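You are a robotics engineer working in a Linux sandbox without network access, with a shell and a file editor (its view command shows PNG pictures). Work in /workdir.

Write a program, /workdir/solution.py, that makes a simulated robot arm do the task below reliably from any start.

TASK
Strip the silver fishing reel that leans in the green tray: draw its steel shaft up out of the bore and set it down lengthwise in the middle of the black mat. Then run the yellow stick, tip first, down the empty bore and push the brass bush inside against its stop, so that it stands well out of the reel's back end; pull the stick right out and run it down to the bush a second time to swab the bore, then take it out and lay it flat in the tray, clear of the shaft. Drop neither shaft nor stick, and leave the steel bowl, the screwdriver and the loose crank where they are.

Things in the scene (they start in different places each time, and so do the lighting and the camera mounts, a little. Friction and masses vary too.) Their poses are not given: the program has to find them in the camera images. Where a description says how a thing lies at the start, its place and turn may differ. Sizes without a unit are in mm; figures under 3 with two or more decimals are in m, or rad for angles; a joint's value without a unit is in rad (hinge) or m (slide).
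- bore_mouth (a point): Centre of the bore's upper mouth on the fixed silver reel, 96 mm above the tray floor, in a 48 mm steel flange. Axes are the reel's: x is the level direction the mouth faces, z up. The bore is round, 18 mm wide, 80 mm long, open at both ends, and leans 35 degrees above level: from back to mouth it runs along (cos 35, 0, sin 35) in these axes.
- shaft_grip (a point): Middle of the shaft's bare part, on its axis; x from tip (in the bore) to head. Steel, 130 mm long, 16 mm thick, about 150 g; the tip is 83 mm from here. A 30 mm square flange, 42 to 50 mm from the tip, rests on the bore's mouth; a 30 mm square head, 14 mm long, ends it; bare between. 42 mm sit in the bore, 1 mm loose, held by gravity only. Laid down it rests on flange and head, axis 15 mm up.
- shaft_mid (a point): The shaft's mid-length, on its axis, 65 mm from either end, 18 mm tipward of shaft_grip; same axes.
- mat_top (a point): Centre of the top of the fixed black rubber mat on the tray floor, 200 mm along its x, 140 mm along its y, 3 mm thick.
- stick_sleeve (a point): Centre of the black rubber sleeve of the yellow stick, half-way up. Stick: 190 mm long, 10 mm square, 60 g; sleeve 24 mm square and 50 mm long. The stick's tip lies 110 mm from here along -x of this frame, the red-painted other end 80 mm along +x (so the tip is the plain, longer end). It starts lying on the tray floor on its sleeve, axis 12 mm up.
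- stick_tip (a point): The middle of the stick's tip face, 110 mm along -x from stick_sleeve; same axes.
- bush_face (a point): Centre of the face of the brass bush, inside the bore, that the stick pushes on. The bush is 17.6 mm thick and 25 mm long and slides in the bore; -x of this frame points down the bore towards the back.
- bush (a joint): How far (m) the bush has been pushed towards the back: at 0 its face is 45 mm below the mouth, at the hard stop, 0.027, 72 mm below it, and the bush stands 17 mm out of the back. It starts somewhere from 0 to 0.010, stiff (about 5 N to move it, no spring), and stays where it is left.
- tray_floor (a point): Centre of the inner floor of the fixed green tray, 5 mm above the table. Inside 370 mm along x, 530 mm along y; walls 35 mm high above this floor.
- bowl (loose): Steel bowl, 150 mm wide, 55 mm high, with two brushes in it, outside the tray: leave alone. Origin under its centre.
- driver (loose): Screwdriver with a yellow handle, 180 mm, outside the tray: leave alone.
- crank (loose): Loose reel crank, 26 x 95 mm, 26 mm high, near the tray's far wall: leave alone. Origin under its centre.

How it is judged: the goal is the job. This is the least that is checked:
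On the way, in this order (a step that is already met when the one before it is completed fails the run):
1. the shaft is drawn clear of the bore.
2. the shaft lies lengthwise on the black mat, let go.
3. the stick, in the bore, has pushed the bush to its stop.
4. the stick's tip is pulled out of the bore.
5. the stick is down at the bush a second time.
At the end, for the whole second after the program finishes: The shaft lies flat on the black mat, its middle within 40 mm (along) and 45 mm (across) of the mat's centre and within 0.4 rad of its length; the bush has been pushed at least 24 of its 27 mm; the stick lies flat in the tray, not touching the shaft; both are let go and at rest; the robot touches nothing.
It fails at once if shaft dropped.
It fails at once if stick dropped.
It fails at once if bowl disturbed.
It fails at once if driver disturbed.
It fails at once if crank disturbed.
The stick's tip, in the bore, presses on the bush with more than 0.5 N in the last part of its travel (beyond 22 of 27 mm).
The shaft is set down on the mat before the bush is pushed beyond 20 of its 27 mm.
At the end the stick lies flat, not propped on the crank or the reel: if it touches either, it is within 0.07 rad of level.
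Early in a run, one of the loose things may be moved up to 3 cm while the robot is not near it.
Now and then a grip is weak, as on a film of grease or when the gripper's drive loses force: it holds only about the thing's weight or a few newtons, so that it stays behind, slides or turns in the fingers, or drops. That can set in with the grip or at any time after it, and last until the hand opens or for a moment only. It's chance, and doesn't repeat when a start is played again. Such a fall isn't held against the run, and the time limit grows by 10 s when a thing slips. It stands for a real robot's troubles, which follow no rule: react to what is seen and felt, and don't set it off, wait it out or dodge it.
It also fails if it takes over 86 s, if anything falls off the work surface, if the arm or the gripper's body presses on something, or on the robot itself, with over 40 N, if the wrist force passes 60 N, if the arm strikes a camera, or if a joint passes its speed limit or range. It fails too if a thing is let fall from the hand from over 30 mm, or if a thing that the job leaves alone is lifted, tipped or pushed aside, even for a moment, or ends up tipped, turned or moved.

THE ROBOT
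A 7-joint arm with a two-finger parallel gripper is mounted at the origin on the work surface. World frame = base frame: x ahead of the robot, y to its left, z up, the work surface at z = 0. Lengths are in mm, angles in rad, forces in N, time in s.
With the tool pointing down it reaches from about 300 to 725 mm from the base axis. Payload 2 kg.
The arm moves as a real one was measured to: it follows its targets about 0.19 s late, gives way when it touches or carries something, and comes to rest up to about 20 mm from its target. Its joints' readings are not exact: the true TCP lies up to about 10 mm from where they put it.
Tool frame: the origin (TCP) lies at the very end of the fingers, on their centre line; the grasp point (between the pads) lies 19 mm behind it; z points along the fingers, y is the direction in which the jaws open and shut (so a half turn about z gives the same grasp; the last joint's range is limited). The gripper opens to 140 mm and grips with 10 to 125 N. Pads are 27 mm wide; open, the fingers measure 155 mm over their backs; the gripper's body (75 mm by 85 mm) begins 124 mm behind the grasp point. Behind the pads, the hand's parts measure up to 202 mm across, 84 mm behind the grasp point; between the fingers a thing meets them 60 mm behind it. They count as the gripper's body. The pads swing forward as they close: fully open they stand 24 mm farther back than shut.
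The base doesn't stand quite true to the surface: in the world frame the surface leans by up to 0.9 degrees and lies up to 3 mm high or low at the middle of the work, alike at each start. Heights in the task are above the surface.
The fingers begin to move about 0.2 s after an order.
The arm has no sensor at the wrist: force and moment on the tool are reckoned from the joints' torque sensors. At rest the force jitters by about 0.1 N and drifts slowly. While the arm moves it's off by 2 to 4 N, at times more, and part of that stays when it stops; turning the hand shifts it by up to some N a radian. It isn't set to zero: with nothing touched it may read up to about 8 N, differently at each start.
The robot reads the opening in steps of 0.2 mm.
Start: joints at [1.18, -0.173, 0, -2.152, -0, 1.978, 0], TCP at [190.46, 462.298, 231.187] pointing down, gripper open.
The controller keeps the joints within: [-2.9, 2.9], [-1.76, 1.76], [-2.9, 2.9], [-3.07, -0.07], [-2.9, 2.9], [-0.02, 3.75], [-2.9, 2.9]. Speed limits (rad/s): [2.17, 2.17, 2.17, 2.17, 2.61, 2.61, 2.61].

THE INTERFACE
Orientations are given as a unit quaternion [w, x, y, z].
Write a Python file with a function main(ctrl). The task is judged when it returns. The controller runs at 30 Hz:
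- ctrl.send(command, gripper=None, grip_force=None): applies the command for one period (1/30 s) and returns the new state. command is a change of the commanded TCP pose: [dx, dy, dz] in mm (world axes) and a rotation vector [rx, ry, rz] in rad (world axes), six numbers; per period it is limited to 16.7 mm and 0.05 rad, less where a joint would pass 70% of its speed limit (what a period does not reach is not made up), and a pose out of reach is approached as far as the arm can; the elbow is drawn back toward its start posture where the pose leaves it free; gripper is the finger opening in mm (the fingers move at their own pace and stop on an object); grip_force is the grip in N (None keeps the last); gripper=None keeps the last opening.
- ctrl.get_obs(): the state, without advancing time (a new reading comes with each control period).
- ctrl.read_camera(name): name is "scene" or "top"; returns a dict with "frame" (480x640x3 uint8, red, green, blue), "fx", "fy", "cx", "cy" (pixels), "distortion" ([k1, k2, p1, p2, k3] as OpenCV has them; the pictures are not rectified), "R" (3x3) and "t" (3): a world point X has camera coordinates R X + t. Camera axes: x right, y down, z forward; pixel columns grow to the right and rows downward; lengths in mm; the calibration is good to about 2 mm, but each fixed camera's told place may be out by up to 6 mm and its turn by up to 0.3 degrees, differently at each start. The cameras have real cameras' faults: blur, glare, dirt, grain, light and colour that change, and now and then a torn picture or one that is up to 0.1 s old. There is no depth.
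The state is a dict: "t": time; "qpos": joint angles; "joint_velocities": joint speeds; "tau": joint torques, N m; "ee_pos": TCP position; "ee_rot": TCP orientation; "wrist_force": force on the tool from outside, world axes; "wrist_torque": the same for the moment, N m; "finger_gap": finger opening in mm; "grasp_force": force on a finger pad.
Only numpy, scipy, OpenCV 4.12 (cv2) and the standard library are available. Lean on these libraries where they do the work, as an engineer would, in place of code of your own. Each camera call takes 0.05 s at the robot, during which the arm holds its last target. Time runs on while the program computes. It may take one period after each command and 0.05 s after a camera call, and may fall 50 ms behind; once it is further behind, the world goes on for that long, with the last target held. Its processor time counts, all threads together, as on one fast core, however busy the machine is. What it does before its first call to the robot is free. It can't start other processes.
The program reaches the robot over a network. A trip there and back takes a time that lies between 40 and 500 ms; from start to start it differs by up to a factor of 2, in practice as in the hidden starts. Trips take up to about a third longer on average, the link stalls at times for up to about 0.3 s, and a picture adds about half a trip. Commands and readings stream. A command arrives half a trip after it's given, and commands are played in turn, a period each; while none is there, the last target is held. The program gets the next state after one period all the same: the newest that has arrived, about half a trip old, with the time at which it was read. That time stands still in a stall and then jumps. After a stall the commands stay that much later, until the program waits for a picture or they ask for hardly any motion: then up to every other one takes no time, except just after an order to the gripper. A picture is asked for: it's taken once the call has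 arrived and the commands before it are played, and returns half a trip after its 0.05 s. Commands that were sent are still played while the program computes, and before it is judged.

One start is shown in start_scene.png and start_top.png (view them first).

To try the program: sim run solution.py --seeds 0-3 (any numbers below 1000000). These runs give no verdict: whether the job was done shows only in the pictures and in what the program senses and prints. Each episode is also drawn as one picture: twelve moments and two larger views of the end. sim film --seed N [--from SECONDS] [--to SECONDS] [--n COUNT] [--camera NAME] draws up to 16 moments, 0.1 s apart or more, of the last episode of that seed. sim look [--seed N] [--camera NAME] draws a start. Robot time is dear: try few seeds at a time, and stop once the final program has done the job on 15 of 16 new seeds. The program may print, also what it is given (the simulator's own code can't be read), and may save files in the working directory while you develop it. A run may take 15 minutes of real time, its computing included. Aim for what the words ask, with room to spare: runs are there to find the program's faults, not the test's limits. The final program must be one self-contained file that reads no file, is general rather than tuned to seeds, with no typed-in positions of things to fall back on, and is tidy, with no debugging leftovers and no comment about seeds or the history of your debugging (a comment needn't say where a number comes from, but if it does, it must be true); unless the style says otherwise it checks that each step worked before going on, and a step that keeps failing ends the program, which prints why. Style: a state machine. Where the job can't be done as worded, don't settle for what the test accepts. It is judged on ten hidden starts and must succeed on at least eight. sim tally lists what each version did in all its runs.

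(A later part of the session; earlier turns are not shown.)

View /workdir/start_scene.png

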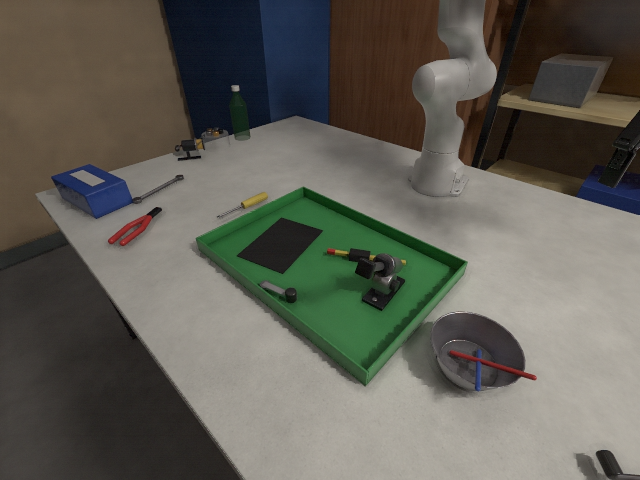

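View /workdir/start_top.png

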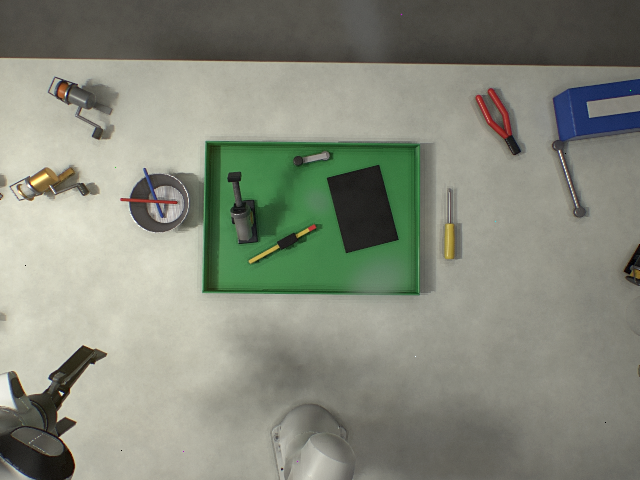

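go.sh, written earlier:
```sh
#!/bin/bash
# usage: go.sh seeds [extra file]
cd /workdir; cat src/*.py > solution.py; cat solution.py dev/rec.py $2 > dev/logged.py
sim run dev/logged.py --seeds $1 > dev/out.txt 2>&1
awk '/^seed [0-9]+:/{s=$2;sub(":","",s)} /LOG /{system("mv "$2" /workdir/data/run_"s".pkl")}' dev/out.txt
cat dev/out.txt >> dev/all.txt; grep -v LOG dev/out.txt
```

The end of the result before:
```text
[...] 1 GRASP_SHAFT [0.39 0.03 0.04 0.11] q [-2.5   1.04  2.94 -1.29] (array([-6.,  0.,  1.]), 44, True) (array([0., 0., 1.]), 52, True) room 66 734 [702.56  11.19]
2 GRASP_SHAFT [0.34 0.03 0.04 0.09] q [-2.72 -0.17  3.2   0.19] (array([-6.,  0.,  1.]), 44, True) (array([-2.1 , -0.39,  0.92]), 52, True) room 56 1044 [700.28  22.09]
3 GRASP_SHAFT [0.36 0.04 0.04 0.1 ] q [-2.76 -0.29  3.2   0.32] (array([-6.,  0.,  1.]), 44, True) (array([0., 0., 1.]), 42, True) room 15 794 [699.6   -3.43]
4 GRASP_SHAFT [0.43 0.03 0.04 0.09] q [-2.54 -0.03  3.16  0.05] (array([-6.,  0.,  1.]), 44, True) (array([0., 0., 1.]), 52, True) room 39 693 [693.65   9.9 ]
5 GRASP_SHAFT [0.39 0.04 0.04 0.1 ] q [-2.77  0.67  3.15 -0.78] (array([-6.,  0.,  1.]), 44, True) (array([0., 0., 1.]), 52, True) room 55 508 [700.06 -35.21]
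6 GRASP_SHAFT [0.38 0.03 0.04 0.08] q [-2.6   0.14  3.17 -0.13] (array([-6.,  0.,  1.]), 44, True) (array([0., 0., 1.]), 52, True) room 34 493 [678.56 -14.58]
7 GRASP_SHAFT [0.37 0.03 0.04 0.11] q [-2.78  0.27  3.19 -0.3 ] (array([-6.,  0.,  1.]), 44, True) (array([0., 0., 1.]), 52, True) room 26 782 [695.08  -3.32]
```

```bash
cd /workdir; cat > dev/show.py <<'E'
import pickle,sys
sys.path.insert(0,'dev');from plot import plot
exec(open('solution.py').read());exec('def draw'+open('dev/v1.py').read().split('def draw')[1].split('if __name__')[0])
def load(s):
    L=pickle.load(open(f'data/run_{s}.pkl','rb'));cams={}
    for n in CAMERAS:
        c=cams[n]=Camera(L['looks'][0][n][0]);c.pose=L['cams'][n];c.first=View(c,[a['frame'] for a in L['looks'][0][n]])
    L['views']=lambda i:[View(cams[n],[a['frame'] for a in L['looks'][i][n]]) for n in CAMERAS];return L
if __name__=='__main__':
    L=load(sys.argv[1]);T=[];a,b=(float(sys.argv[2]),float(sys.argv[3])) if len(sys.argv)>2 else (0,200)
    for e in L['ev']:
        if not a<=e['t']<=b: continue
        H=(hand_parts(round(e['gap'])),e['hand']);items=[H]+([({'shaft':SHAFT,'stick':STICK}[e['kind']],e['pose'])] if e['kind']!='hand' else [])+[([rod(0,.1,18)],L['world']['bore'])]
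        im=np.ascontiguousarray(np.vstack([draw(v,items,carry(e['pose'],[-20,0,0]),55,3) for v in L['views'](e['look'])]));cv2.putText(im,'%.1f %s'%(e['t'],e['kind']),(4,16),0,.6,(0,0,255),2);T.append(im)
    while len(T)%6 or not T: T.append(np.zeros((666,333,3),np.uint8))
    cv2.imwrite('pics/m.png',np.vstack([np.hstack(T[i:i+6]) for i in range(0,len(T),6)]))
    S=[s for s in L['steps'] if a<=s[0]['t']<=b];t=np.array([s[0]['t'] for s in S]);B=L['world']['bore']
    def P(s):
        p=shift(*s[0]['ee_pos']);p[:3,:3]=Rotation.from_quat(s[0]['ee_rot'],scalar_first=True).as_matrix();return plus(p,s[2])
    tip=np.array([carry(inv(B)@P(s)@inv(s[6] if s[6] is not None else np.eye(4)),[-110,0,0]) for s in S])
    plot(t,[('err',[s[3][:3] for s in S]),('F bore',[(s[0]['wrist_force']-s[5])@B[:3,:3] for s in S]),('tip yz',tip[:,1:].clip(-6,6)),('tip x, z',np.c_[tip[:,0].clip(-90,60),[P(s)[2,3] for s in S]]),('gap, grip',[(min(s[0]['finger_gap'],60),s[0]['grasp_force']) for s in S])],'pics/p.png',H=180,W=1600)
E
time dev/go.sh 3; python3 dev/show.py 3
```

```text
seed 3: ran (47.31 s, 1.52 s of it while the program computed)
  peaks (forces smoothed over 0.04 s; joint_speed as a share of its limit): {'wrist_N': 10.71, 'joint_speed': 0.45}
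  printed:
      0.0 s  SURVEY
      0.9 s  GRASP_SHAFT
            fingers True sup 0.71 [-6.14 -3.4  -7.52] cpu 0.03
      9.8 s  GRASP_SHAFT failed: the fingers stopped at 11 mm instead of 16 mm
      9.8 s  RECOVER
     11.1 s  INSPECT
            stick [ 60.73 210.6   11.78] yaw -0.11 tilt -0.001 sup 0.98 cpu 0.15
            shaft [ 19.85  33.93 117.  ] yaw -0.01 tilt 0.535 cpu 0.02
     14.1 s  the shaft is 80 mm along and 172 mm across from the mat's middle, 0.15 rad askew
     14.1 s  GRASP_SHAFT
            fingers True sup 0.76 [-6.85 -3.11 -7.87] cpu 0.03
     21.7 s  GRASP_SHAFT failed: the fingers stopped at 11 mm instead of 16 mm
     21.7 s  RECOVER
     23.0 s  INSPECT
            stick [ 60.75 210.62  11.8 ] yaw -0.11 tilt -0.001 sup 0.98 cpu 0.14
            shaft [ 19.85  33.93 117.  ] yaw -0.01 tilt 0.535 cpu 0.02
     25.8 s  the shaft is 80 mm along and 172 mm across from the mat's middle, 0.15 rad askew
     25.8 s  GRASP_SHAFT
            fingers True sup 0.77 [-6.72 -2.94 -7.63] cpu 0.03
     33.4 s  GRASP_SHAFT failed: the fingers stopped at 11 mm instead of 16 mm
     33.4 s  RECOVER
     34.7 s  INSPECT
            stick [ 60.74 210.6   11.78] yaw -0.11 tilt -0.001 sup 0.98 cpu 0.16
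            shaft [ 19.85  33.93 117.  ] yaw -0.01 tilt 0.535 cpu 0.02
     37.8 s  the shaft is 80 mm along and 172 mm across from the mat's middle, 0.15 rad askew
     37.8 s  GRASP_SHAFT
            fingers True sup 0.78 [-6.36 -2.7  -7.42] cpu 0.03
     46.0 s  GRASP_SHAFT failed: the fingers stopped at 11 mm instead of 16 mm
     46.0 s  giving up: GRASP_SHAFT failed 4 times, last because the fingers stopped at 11 mm instead of 16 mm
    qmin [-0.26 -0.74 -0.24 -2.84 -0.39  1.89 -0.  ] qmax [ 1.18 -0.11  0.29 -2.16  0.02  3.18  0.39]
seed 3 drawn, picture: /workdir/pics/film_11_3.png
1 run

real	0m38.594s
user	0m0.033s
sys	0m0.006s
```

View /workdir/pics/p.png

```bash
cd /workdir; p=$(sim film --seed 3 --from 8 --to 9.8 --n 4 | awk '{print $NF}'); cp $p pics/f.png; python3 - <<'E'
import pickle,numpy as np
L=pickle.load(open('data/run_3.pkl','rb'))
for s in L['steps']:
    o=s[0]
    if 8.6<o['t']<10: print(round(o['t'],2),round(o['finger_gap'],1),round(o['grasp_force'],1),o['wrist_force'].round(1))
E
```

View /workdir/pics/f.png

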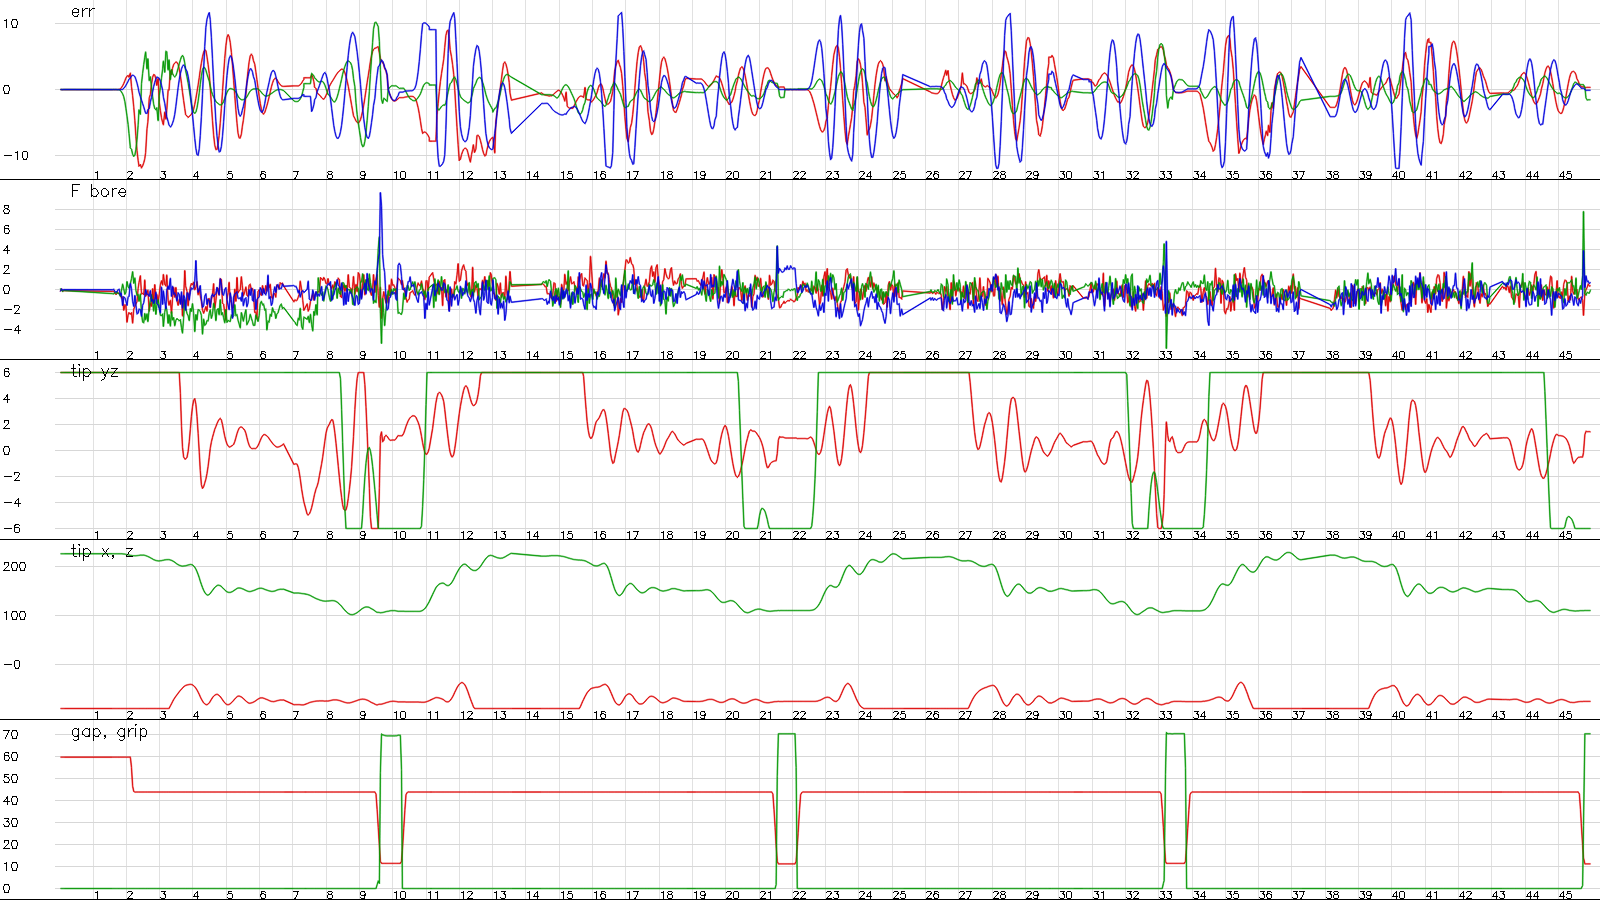

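```text
8.62 44.1 0.0 [-0.  -1.9  0.8]
8.65 44.1 0.0 [ 2.  -1.9  0.7]
8.68 44.1 0.0 [ 0.5 -1.8  0.8]
8.72 44.1 0.0 [ 0.4 -2.1  0.7]
8.75 44.1 0.0 [ 0.1 -1.8  0.2]
8.78 44.1 0.0 [ 0.8 -3.3  0.3]
8.81 44.1 0.0 [ 1.8 -3.4  0.7]
8.85 44.1 0.0 [ 0.7 -1.8 -0.8]
8.88 44.1 0.0 [ 0.9 -1.7  0.6]
8.92 44.1 0.0 [ 0.3 -1.6  0.1]
8.95 44.1 0.0 [ 2.4 -1.7  0.5]
8.98 44.1 0.0 [ 2.2 -3.   0.5]
9.02 44.1 0.0 [ 0.5 -1.1  1. ]
9.05 44.1 0.0 [ 0.  -1.  -0.4]
9.08 44.1 0.0 [ 0.7 -0.3  1.1]
9.12 44.1 0.0 [ 1.2 -1.2  1.9]
9.15 44.1 0.0 [-0.7 -2.   1. ]
9.18 44.1 0.0 [ 0.5 -0.8  0.6]
9.22 44.1 0.0 [-0.  -1.7  2.7]
9.25 44.1 0.0 [ 0.7 -1.9  1.9]
9.28 44.1 0.0 [ 0.6 -0.3  1.4]
9.32 44.1 0.0 [ 0.1 -1.1  0.5]
9.35 44.1 0.0 [-0.4 -1.8  0.5]
9.38 44.1 0.0 [ 0.2 -1.8  0.8]
9.41 44.1 0.0 [ 2.  -3.2  0.8]
9.45 44.1 0.0 [-0.6 -2.9  1.3]
9.48 43.1 0.0 [ 0.7 -3.2  1.8]
9.52 36.1 1.7 [ 0.3 -0.3  3.2]
9.55 27.9 3.4 [-2.   2.3  2.9]
9.58 19.7 2.3 [-3.3  3.5  2.8]
9.62 12.4 52.8 [-5.3 -4.   8.9]
9.65 11.5 70.6 [-7.1 -7.2  6. ]
9.68 11.5 70.2 [-2.7 -2.7  3.1]
9.72 11.5 70.0 [-1.3 -4.1  2.5]
9.74 11.5 69.9 [-1.5 -5.4  1.8]
9.78 11.5 69.8 [-0.4 -3.8 -0.8]
9.82 11.5 69.7 [ 0.9 -2.6 -1.2]
9.85 11.5 69.7 [ 0.1 -1.9 -1.5]
9.88 11.5 69.7 [ 1.  -2.4  0.4]
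9.92 11.5 69.7 [ 0.2 -2.5 -0.1]
9.95 11.5 69.7 [ 1.2 -1.8  1.2]
9.98 11.5 69.7 [ 0.6 -2.3  0.9]
```

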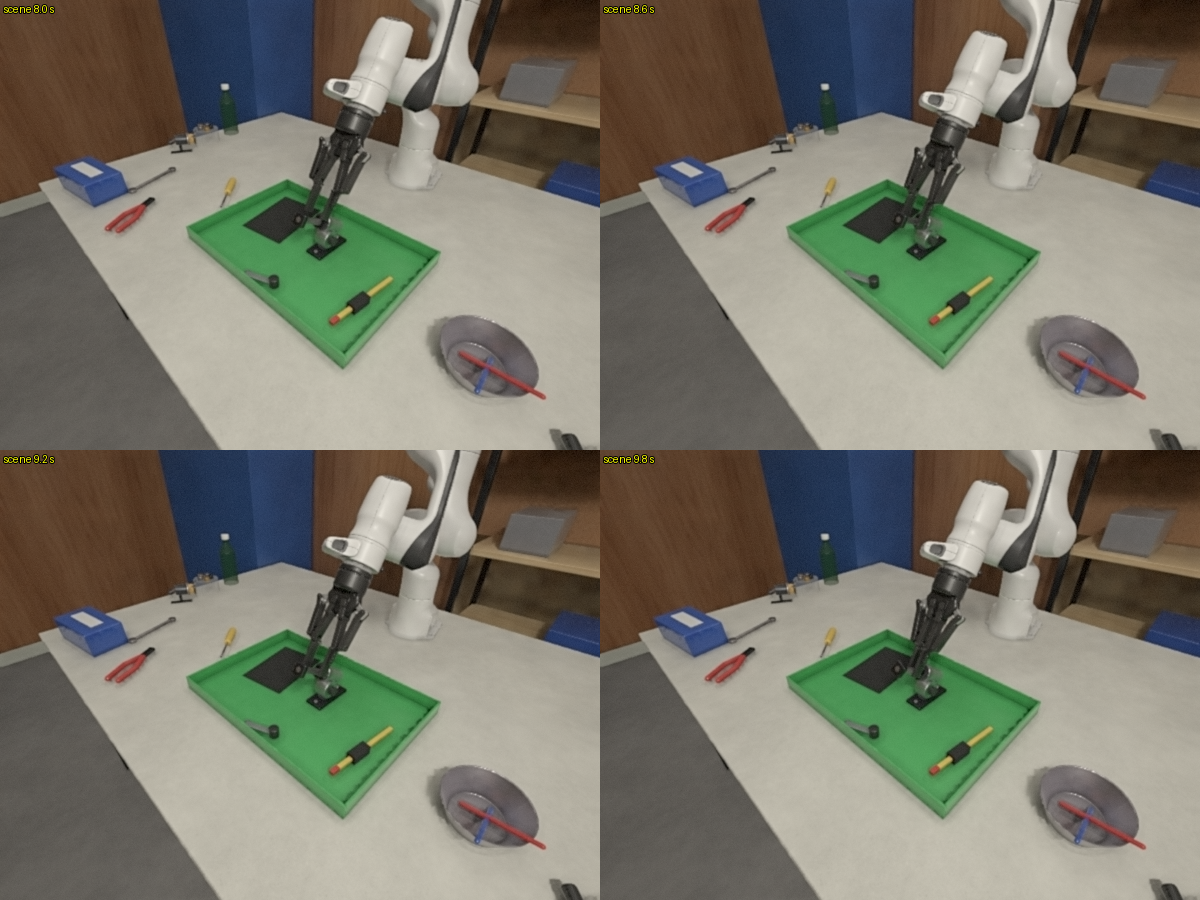

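```bash
cd /workdir; cp data/run_3.pkl data/osc.pkl; cat > dev/a10.py <<'E'
import sys;sys.path.insert(0,'dev')
from a4 import *
from model import *
from scipy.optimize import least_squares
D=list(load());D[0]=(D[0][0][:645],D[0][1][:645])
for f in sys.argv[1:]:
    S=pickle.load(open(f,'rb'))['steps'];D.append((np.array([s[7] for s in S]),[s[0] for s in S]))
DS=[]
for U,O in D:
    U=np.c_[U[:,:3]/np.maximum(1,np.linalg.norm(U[:,:3],axis=1)/16.667)[:,None],U[:,3:]]
    Q=np.array([o['qpos'] for o in O]);t=np.array([o['t'] for o in O]);V=np.array([o['joint_velocities'] for o in O]);pt,Rt,_=fk(q0);Qc=[]
    for i,u in enumerate(U):
        pt=pt+u[:3];Rt=Ro.from_rotvec(u[3:]).as_matrix()@Rt;q=Q[min(i+9,len(Q)-1)].copy()
        for it in range(4):
            p,R,Jq=fk(q);q+=np.linalg.pinv(Jq)@np.r_[pt-p,Ro.from_matrix(Rt@R.T).as_rotvec()]
        Qc.append(q)
    J=np.array([fk(q)[2] for q in Q]);bad=np.convolve([o['grasp_force']>0 for o in O],np.ones(5),'same')>0
    DS.append((Q,V,t,np.array(Qc),[parts(q) for q in Q],np.linalg.pinv(J)@J,bad,1/(1+3*np.convolve(np.linalg.norm(V,axis=1),np.ones(15)/15,'same'))))
def sim(X,k):
    Q,V,t,Qc,P,Pj,bad,w=DS[k];q=np.tile(Q[0],(len(X),1));v=q*0;out=[];ex=np.r_[0,np.diff(t)];H=[Qc[0]]*16;c=np.tile(Qc[0],(len(X),1))
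    dl=np.exp(X[:,31])*2;W=np.maximum(0,1-abs(np.arange(16)[::-1][None]-dl[:,None]));fl=1/(1+2*np.exp(X[:,32,None]))
    for i in range(len(Qc)):
        st=stepper(X,P[i],1/60);n=min(int(ex[i]*60)-2,24) if ex[i]>.2 and ex[i-1]>0 else 0
        for j in range(n+2):
            H.append(Qc[i-(j<n)]);c=c+fl*(W@np.array(H[-16:])-c);q,v=st(q,v,c)
        if bad[i]: q=q*0+Q[i];v=v*0
        out.append(q)
    return np.einsum('tij,tnj->nti',Pj,np.array(out)-Q[:,None])*(w*(ex>0))[:,None]*1e3
def res(X): return np.hstack([sim(X,k).reshape(len(X),-1) for k in range(len(DS))]+[(X-x0)*8])
x0=np.r_[np.log([40,30,50,25,35,25,10,4,6,5,5,3,2,1,.6,1,.6,.8,.6,.6,.3,400,15,37,2,.107,.1]),-.3,-1,-.2,0,np.log([2.5,1])]
n=len(x0)
jac=lambda x:(lambda R:((R[1:]-R[0])/.01).T)(res(np.vstack([x,x+.01*np.eye(n)])))
s=least_squares(lambda x:res(x[None])[0],x0,jac,loss='soft_l1',f_scale=2,max_nfev=16);print(np.exp(s.x[:21]).reshape(3,7),np.exp(s.x[21:27]),s.x[27:31],np.exp(s.x[31:]),np.std(s.fun))
np.save('data/model.npy',s.x)
r=s.fun[:-n].reshape(-1,7)
plot(np.arange(len(r))/30,[('even',r[:,1::2]),('odd',r[:,::2])],'pics/p.png',H=300)
E
time OMP_NUM_THREADS=1 python3 dev/a10.py data/osc.pkl
```

```text
[[29.302 42.068 80.01  38.589 51.462 33.336  7.895]
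 [ 4.428  8.94   9.033  8.395  1.961  2.792  1.005]
 [ 0.577  1.119  1.115  1.109  1.227  0.78   0.298]] [414.276  13.149  23.454   1.471   0.107   0.102] [-0.383 -1.271  0.102 -0.004] [4.79  0.042] 1.7496582729604937

real	0m56.858s
user	0m56.558s
sys	0m0.145s
```

```bash
cd /workdir; python3 - <<'E'
s=open('dev/tune.py').read()
s=s.replace("1.,1.,2,.002)","1.,1.,4,.002)").replace("1.15,.9,3,","1.15,.9,5,").replace(".85,1.15,3,0)",".87,1.15,5,0)").replace("[620,-100,170],.5,1,1.2,4,","[570,-60,160],.3,1,1.2,6,")
s=s.replace("al,ki,kp,lam,v0,lag,sm,lead=[C[:,i,None] for i in range(8)]","al,ki,kp,lam,v0,lag,sm,td,td2=[C[:,i,None] for i in range(9)];e0=0;lead=0")
s=s.replace("cs=[q]*6","cs=[q]*9").replace("max(i-3,0)","max(i-5,0)")
s=s.replace("vd=(dr+n*drift)*30+lam*e","de=e-e0;e0=e;vd=(dr+n*drift)*30+lam*(e+td2*de)").replace("I+kp*e+","I+kp*e+td*de+")
s=s.replace("[0,k,kp,1,1,3,1,0]","[0,k,kp,1,1,2,1,0,0]").replace("[.8,1.2,.3,3,.01,3,.7,.5]","[.9,.6,.2,1.5,.015,2.2,.7,1,4]").replace(".25,.3,.8])",".25,.3,.8,.6])").replace("(300,8)","(300,9)").replace("range(9):\n        Z","range(11):\n        Z")
open('dev/tune.py','w').write(s)
E
OMP_NUM_THREADS=1 python3 dev/tune.py
```

View /workdir/pics/p.png

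```text
plain [3.155 2.399 3.143 2.241 3.146 2.169]
0 [[1.4168, 0.1839, 0.4883, 0.7633, 0.0048, 3.322, 0.2343, 0.4274, 6.6015]] [0.78]
1 [[1.3283, 0.1067, 0.441, 1.1656, 0.0315, 3.6627, 0.6193, 0.8669, 1.8219]] [0.775]
```

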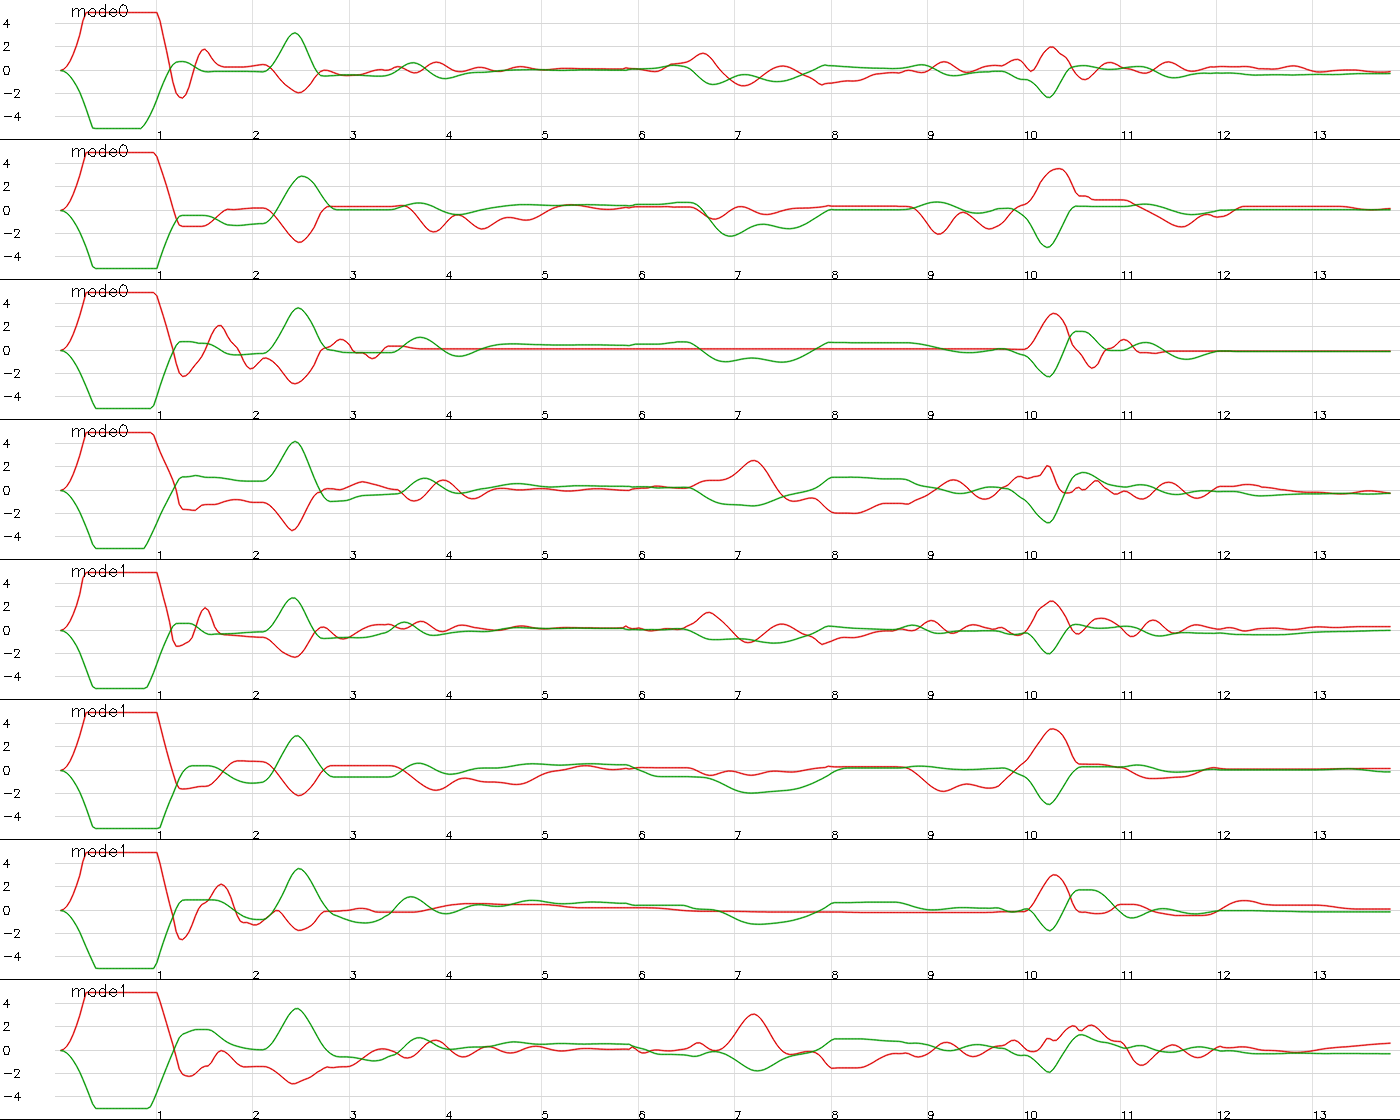

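```bash
cd /workdir; python3 - <<'E'
s=open('src/c_arm.py').read()
s=s.replace("[16.4, 20.8, 33.6, 12.0, 24.9, 25.2, 6.8]","[29.0, 42.0, 80.0, 39.0, 51.0, 33.0, 8.0]").replace("[278.0] * 3 + [10.9] * 3","[414.0] * 3 + [13.1] * 3").replace("[0.33, 0.65, 0.41, 0.51, 0.55, 0.56, 0.23]","[0.58, 1.12, 1.11, 1.11, 1.23, 0.78, 0.3]")
s=s.replace("SAG_WEIGHT, SAG_POINT = 2.0, np.array([82.0, 6.0, 8.0])","""SAG_WEIGHT, SAG_POINT = 3.8, np.array([-27.0, 0.0, -19.0])
DELAY, SMOOTHING = 5, 2.7  # periods: the readings follow a command after a delay and two first-order lags
# The outer loop's gains: on the error, on its integral (per second), and on the friction.
GAIN, TRIM_GAIN, FRICTION_GAIN = 0.4, 0.6, 1.15""")
s=s.replace("deque([np.zeros(6)] * 3, maxlen=3)","deque([np.zeros(6)] * DELAY, maxlen=DELAY)").replace("[np.zeros(6)] * 3)","[np.zeros(6)] * DELAY)").replace("/ 3.1","/ SMOOTHING")
s=s.replace("""        if not self.stale:
            self.error = limited(minus(goal, pose) - rate + self.lag[1] + (self.lag[0] - self.lag[1]) / 2.1, 12, 0.04)
""","""        before = self.error
        if not self.stale:
            self.error = limited(minus(goal, pose) - rate + self.lag[1], 15, 0.05)
        trend = limited(self.error - before, 1, 0.004)
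""")
s=s.replace("(0.7 * self.error + 2.5 * (self.error - limited(self.error, 4, 0.015)))","(TRIM_GAIN * self.error + 1.2 * (self.error - limited(self.error, 4, 0.015)))")
s=s.replace("rate * RATE + 2.6 * self.error)","rate * RATE + self.error + 6 * trend)").replace("0.5 * (friction * np.tanh(wanted / 0.008)","0.3 * (friction * np.tanh(wanted / 0.006)")
s=s.replace("torque = JOINT_F","torque = FRICTION_GAIN * JOINT_F").replace("rate + self.error + self.trim","GAIN * (self.error + trend) + self.trim")
s=s.replace("""        if abs(gaps[-1] - width) > 3.5:""","""        if abs(gaps[-1] + FINGER_FLEX * self.obs["grasp_force"] - width) > 3.5:""")
s=s.replace("\n\n\nclass Fault","\nFINGER_FLEX = 0.06  # mm by which the gap reads low, per N of grip\n\n\nclass Fault")
s=s.replace('''self.obs["finger_gap"] < self.width - 4:''','''self.gap < self.width - 4:''').replace('''abs(gaps[-1] + FINGER_FLEX * self.obs["grasp_force"] - width)''','abs(self.gap - width)').replace("self.width = gaps[-1]","self.width = self.gap").replace("{gaps[-1]:.0f}","{self.gap:.0f}")
s=s.replace('''    @property
    def hand(self):
        return hand_parts(round(self.obs["finger_gap"])), self.pose''','''    @property
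    def gap(self):
        return self.obs["finger_gap"] + FINGER_FLEX * self.obs["grasp_force"]

    @property
    def hand(self):
        return hand_parts(round(self.gap)), self.pose''')
open('src/c_arm.py','w').write(s)
s=open('src/e_job.py').read().replace('arm.obs["finger_gap"] / 2','arm.gap / 2');open('src/e_job.py','w').write(s)
E
cat src/*.py > solution.py; cat > dev/fake.py <<'E'
import sys;sys.path.insert(0,'dev')
import model;from plot import plot
exec(open('solution.py').read());xm=np.load('data/model.npy')
class F:
    def __init__(s,dl,fs,gs):
        s.X=xm[None].copy();s.X[:,14:21]+=np.log(fs);s.X[:,27:31]*=gs;s.q=START_JOINTS[None].copy();s.v=s.q*0;s.c=[START_JOINTS]*12;s.dl=dl;s.t=0;s.log=[]
    def get_obs(s):
        p=kinematics(s.q[0])[0];return dict(t=s.t,qpos=s.q[0],joint_velocities=s.v[0],ee_pos=p[:3,3],ee_rot=Rotation.from_matrix(p[:3,:3]).as_quat(scalar_first=True),wrist_force=np.zeros(3),finger_gap=20,grasp_force=0)
    def send(s,u,**k):
        q=s.c[-1];T=plus(kinematics(q)[0],u)
        for it in range(3):
            p,J=kinematics(q);Ji=np.linalg.pinv(J);q=q+Ji@minus(T,p)-(it==0)*.02*(np.eye(7)-Ji@J)[2]*q[2]
        s.c.append(q);st=model.stepper(s.X,model.parts(s.q[0]),1/60)
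        for _ in range(2): s.q,s.v=st(s.q,s.v,s.c[-1-s.dl])
        s.t+=1/30;s.log.append(np.r_[s.a.error[:3],carry(inv(s.G)@kinematics(s.q[0])[0],[-110,0,0])]);return s.get_obs()
rows=[]
for dl,fs,gs,p,yaw in((4,1,1,(600,100,170),.4),(5,1.1,1.2,(700,-150,170),-.3),(5,.9,1,(760,0,170),0),(6,1,1.15,(580,-60,160),.3)):
    f=F(dl,fs,gs);a=f.a=Arm(f);G=f.G=shift(*p)@turn(z=yaw)@turn(y=-.6)@turn(x=np.pi)
    a.travel(shift(z=45)@G@shift(16,3,3));a.move(G@shift(16,3,3),150);r=[f.t,a.settle(2.5),f.t];a.move(G,80);r+=[f.t,a.settle(),f.t];a.hold(.13,0);a.feel(-G[:3,0],30,22,7);a.feel(-G[:3,0],56,45,7);a.hold(.3);a.feel(G[:3,0],86,60,7);r+=[f.t,a.settle(),f.t];a.hold(12.5-f.t)
    print(np.round(r,2));L=np.array(f.log)[:370];rows+=[('err',L[:,:3]),('tip',L[:,4:].clip(-5,5))]
plot(np.arange(370)/30,rows,'pics/p.png',H=120,W=1400)
E
OMP_NUM_THREADS=1 python3 dev/fake.py
```

View /workdir/pics/p.png

```text
[ 2.8   1.    3.67  4.23  0.    5.73 10.87  1.   11.57]
[ 3.47  1.    3.97  4.53  1.    5.3  10.43  1.   10.77]
[ 3.3   1.    4.13  4.7   1.    5.8  10.93  1.   11.27]
[ 3.1   1.    3.9   4.47  1.    5.37 10.5   1.   10.8 ]
```

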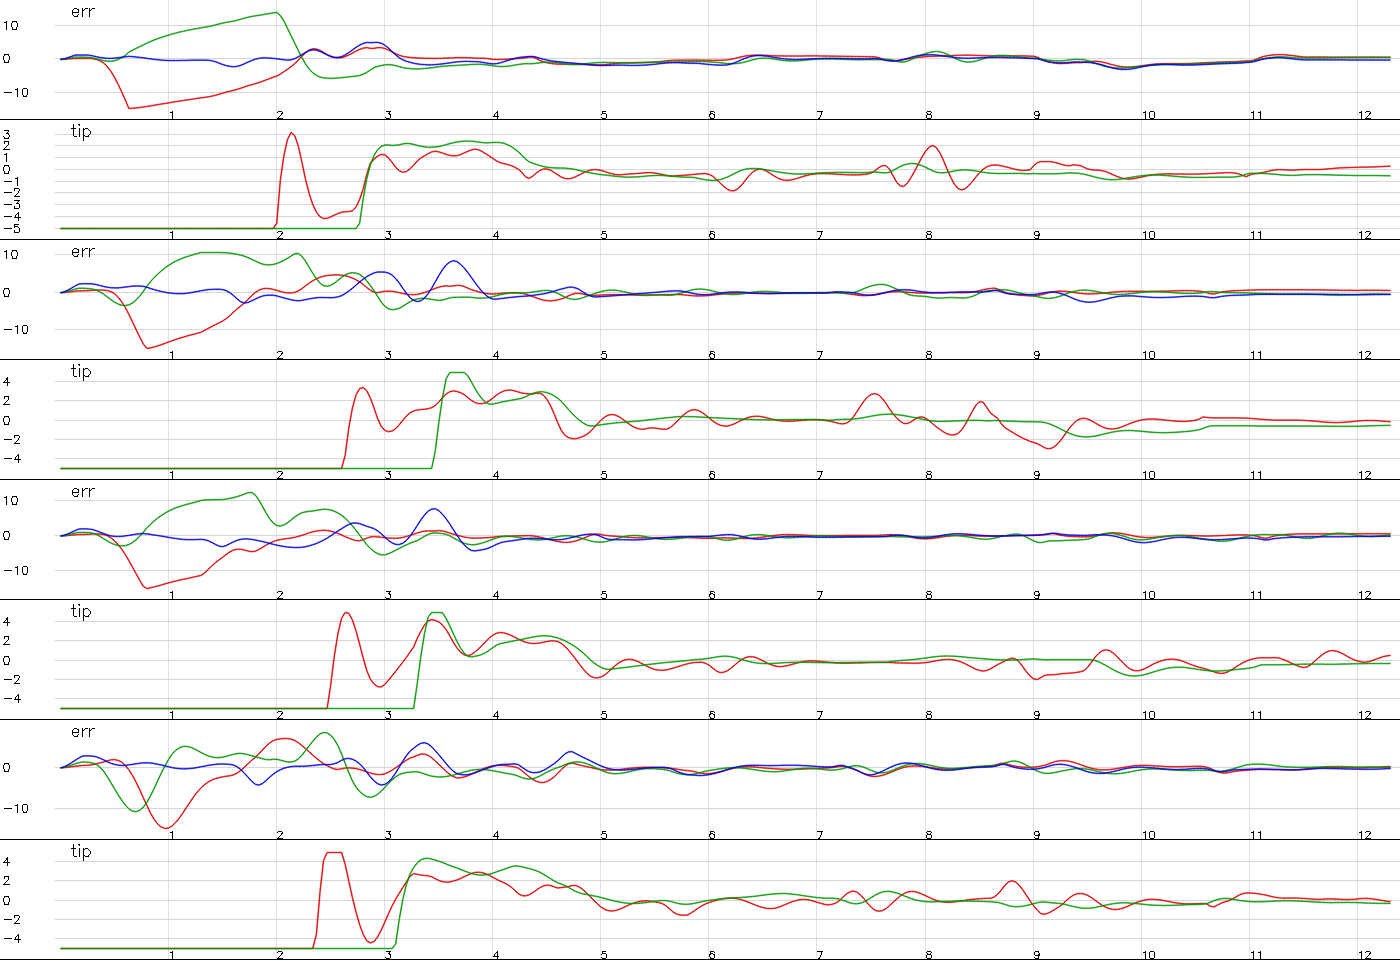

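```bash
cd /workdir; dev/go.sh 3; python3 dev/show.py 3
```

View /workdir/pics/p.png

View /workdir/pics/m.png

```text
seed 3: stopped at 96.01 s: out of time (96.01 s, 2.85 s of it while the program computed)
  peaks (forces smoothed over 0.04 s; joint_speed as a share of its limit): {'wrist_N': 8.99, 'joint_speed': 0.48}
  printed:
      0.0 s  SURVEY
      0.9 s  GRASP_SHAFT
            fingers True sup 0.72 [-6.77 -4.26 -8.16] cpu 0.04
      8.1 s  DRAW_SHAFT
      9.9 s  LAY_SHAFT
            held False sup 0.32 moved [0. 0. 0.] [0. 0. 0.] tip [42.62 -0.23 -1.74] cpu 0.15
     17.0 s  INSPECT
            stick [ 60.74 210.61  11.78] yaw -0.11 tilt -0.001 sup 0.98 cpu 0.16
            shaft [ -47.01 -153.1    16.56] yaw 0.12 tilt -0.002 cpu 0.12
     20.0 s  the shaft is -14 mm along and -7 mm across from the mat's middle, 0.02 rad askew
     20.0 s  GRASP_STICK
            fingers True sup 0.72 [-7.89 -0.13 -6.68] cpu 0.03
     27.2 s  CARRY_STICK
            held True sup 0.82 moved [ 0.9  -3.22 -1.98] [-0.   -0.18 -0.42] tip [30.56 -0.56 -2.04] cpu 0.08
     31.5 s  ENTER_BORE
            held True sup 0.80 moved [-0.22 -0.49  0.04] [-0.   -0.   -0.08] tip [13.96  1.22 -0.05] cpu 0.09
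     34.8 s  PUSH_BUSH
     37.5 s  PUSH_BUSH failed: no stop was felt: the stick slides in the fingers
     37.5 s  RECOVER
            held True sup 0.82 moved [ 0.83 -0.9   0.88] [ 0.   -0.31  0.13] tip [-70.46   0.19   1.07] cpu 0.08
     39.2 s  INSPECT
            stick [ 20.48  33.45 114.19] yaw -0.02 tilt 0.502 sup 0.72 cpu 0.04
            shaft [ -34.54 -150.22   17.74] yaw 0.03 tilt 0.008 cpu 0.12
     42.1 s  the shaft is -1 mm along and -4 mm across from the mat's middle, 0.11 rad askew
     42.1 s  GRASP_STICK
            fingers True sup 0.79 [-6.63 -2.78 -7.81] cpu 0.03
     47.8 s  WITHDRAW
            held True sup 0.73 moved [ 0.02  0.09 -1.9 ] [-0.    0.19 -0.31] tip [18.25  0.64  1.75] cpu 0.09
     50.2 s  ENTER_BORE
            held True sup 0.76 moved [ 0.43 -0.84 -0.33] [-0.    0.1  -0.03] tip [15.12  0.03  0.03] cpu 0.09
     54.5 s  PUSH_BUSH
     57.1 s  PUSH_BUSH failed: no stop was felt: the stick slides in the fingers
     57.1 s  RECOVER
            held True sup 0.81 moved [ 0.07 -1.69 -0.05] [ 0.   -1.06  0.11] tip [-69.97  -0.1   -0.75] cpu 0.08
     59.0 s  INSPECT
            stick [ 20.4   33.8  113.91] yaw -0.02 tilt 0.509 sup 0.81 cpu 0.04
            shaft [ -44.31 -151.33   16.82] yaw 0.07 tilt 0.011 cpu 0.12
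     61.9 s  the shaft is -11 mm along and -5 mm across from the mat's middle, 0.06 rad askew
     61.9 s  GRASP_STICK
            fingers True sup 0.79 [-7.27 -3.29 -8.28] cpu 0.03
     68.1 s  WITHDRAW
            held True sup 0.73 moved [-0.06  0.35 -0.44] [ 0.    0.46 -0.01] tip [20.03  0.28  1.81] cpu 0.08
     71.1 s  ENTER_BORE
            held True sup 0.78 moved [ 0.2  -0.98 -0.46] [-0.    0.   -0.15] tip [13.23 -1.38 -1.02] cpu 0.08
     75.9 s  PUSH_BUSH
     78.6 s  PUSH_BUSH failed: no stop was felt: the stick slides in the fingers
     78.6 s  RECOVER
            held True sup 0.83 moved [ 0.22 -1.43 -0.04] [ 0.   -1.31  0.21] tip [-70.02   0.17  -0.95] cpu 0.08
     80.2 s  INSPECT
            stick [ 20.04  34.03 114.1 ] yaw -0.01 tilt 0.506 sup 0.83 cpu 0.04
            shaft [ -34.44 -149.99   17.83] yaw 0.02 tilt 0.007 cpu 0.10
     83.2 s  the shaft is -1 mm along and -4 mm across from the mat's middle, 0.11 rad askew
     83.2 s  GRASP_STICK
            fingers True sup 0.80 [-7.16 -3.18 -8.25] cpu 0.03
     89.8 s  WITHDRAW
            held True sup 0.76 moved [ 0.67  0.77 -2.33] [-0.   -0.09 -0.12] tip [19.96  0.92  0.61] cpu 0.11
     92.3 s  ENTER_BORE
            held True sup 0.80 moved [ 0.13 -1.15 -0.36] [-0.    0.    0.04] tip [14.69 -0.37 -0.18] cpu 0.08
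    qmin [-0.37 -0.74 -0.24 -2.88 -0.39  1.9  -0.45] qmax [ 1.18  0.48  0.39 -1.66  0.07  3.3   0.51]
seed 3 drawn, picture: /workdir/pics/film_12_3.png
1 run
```

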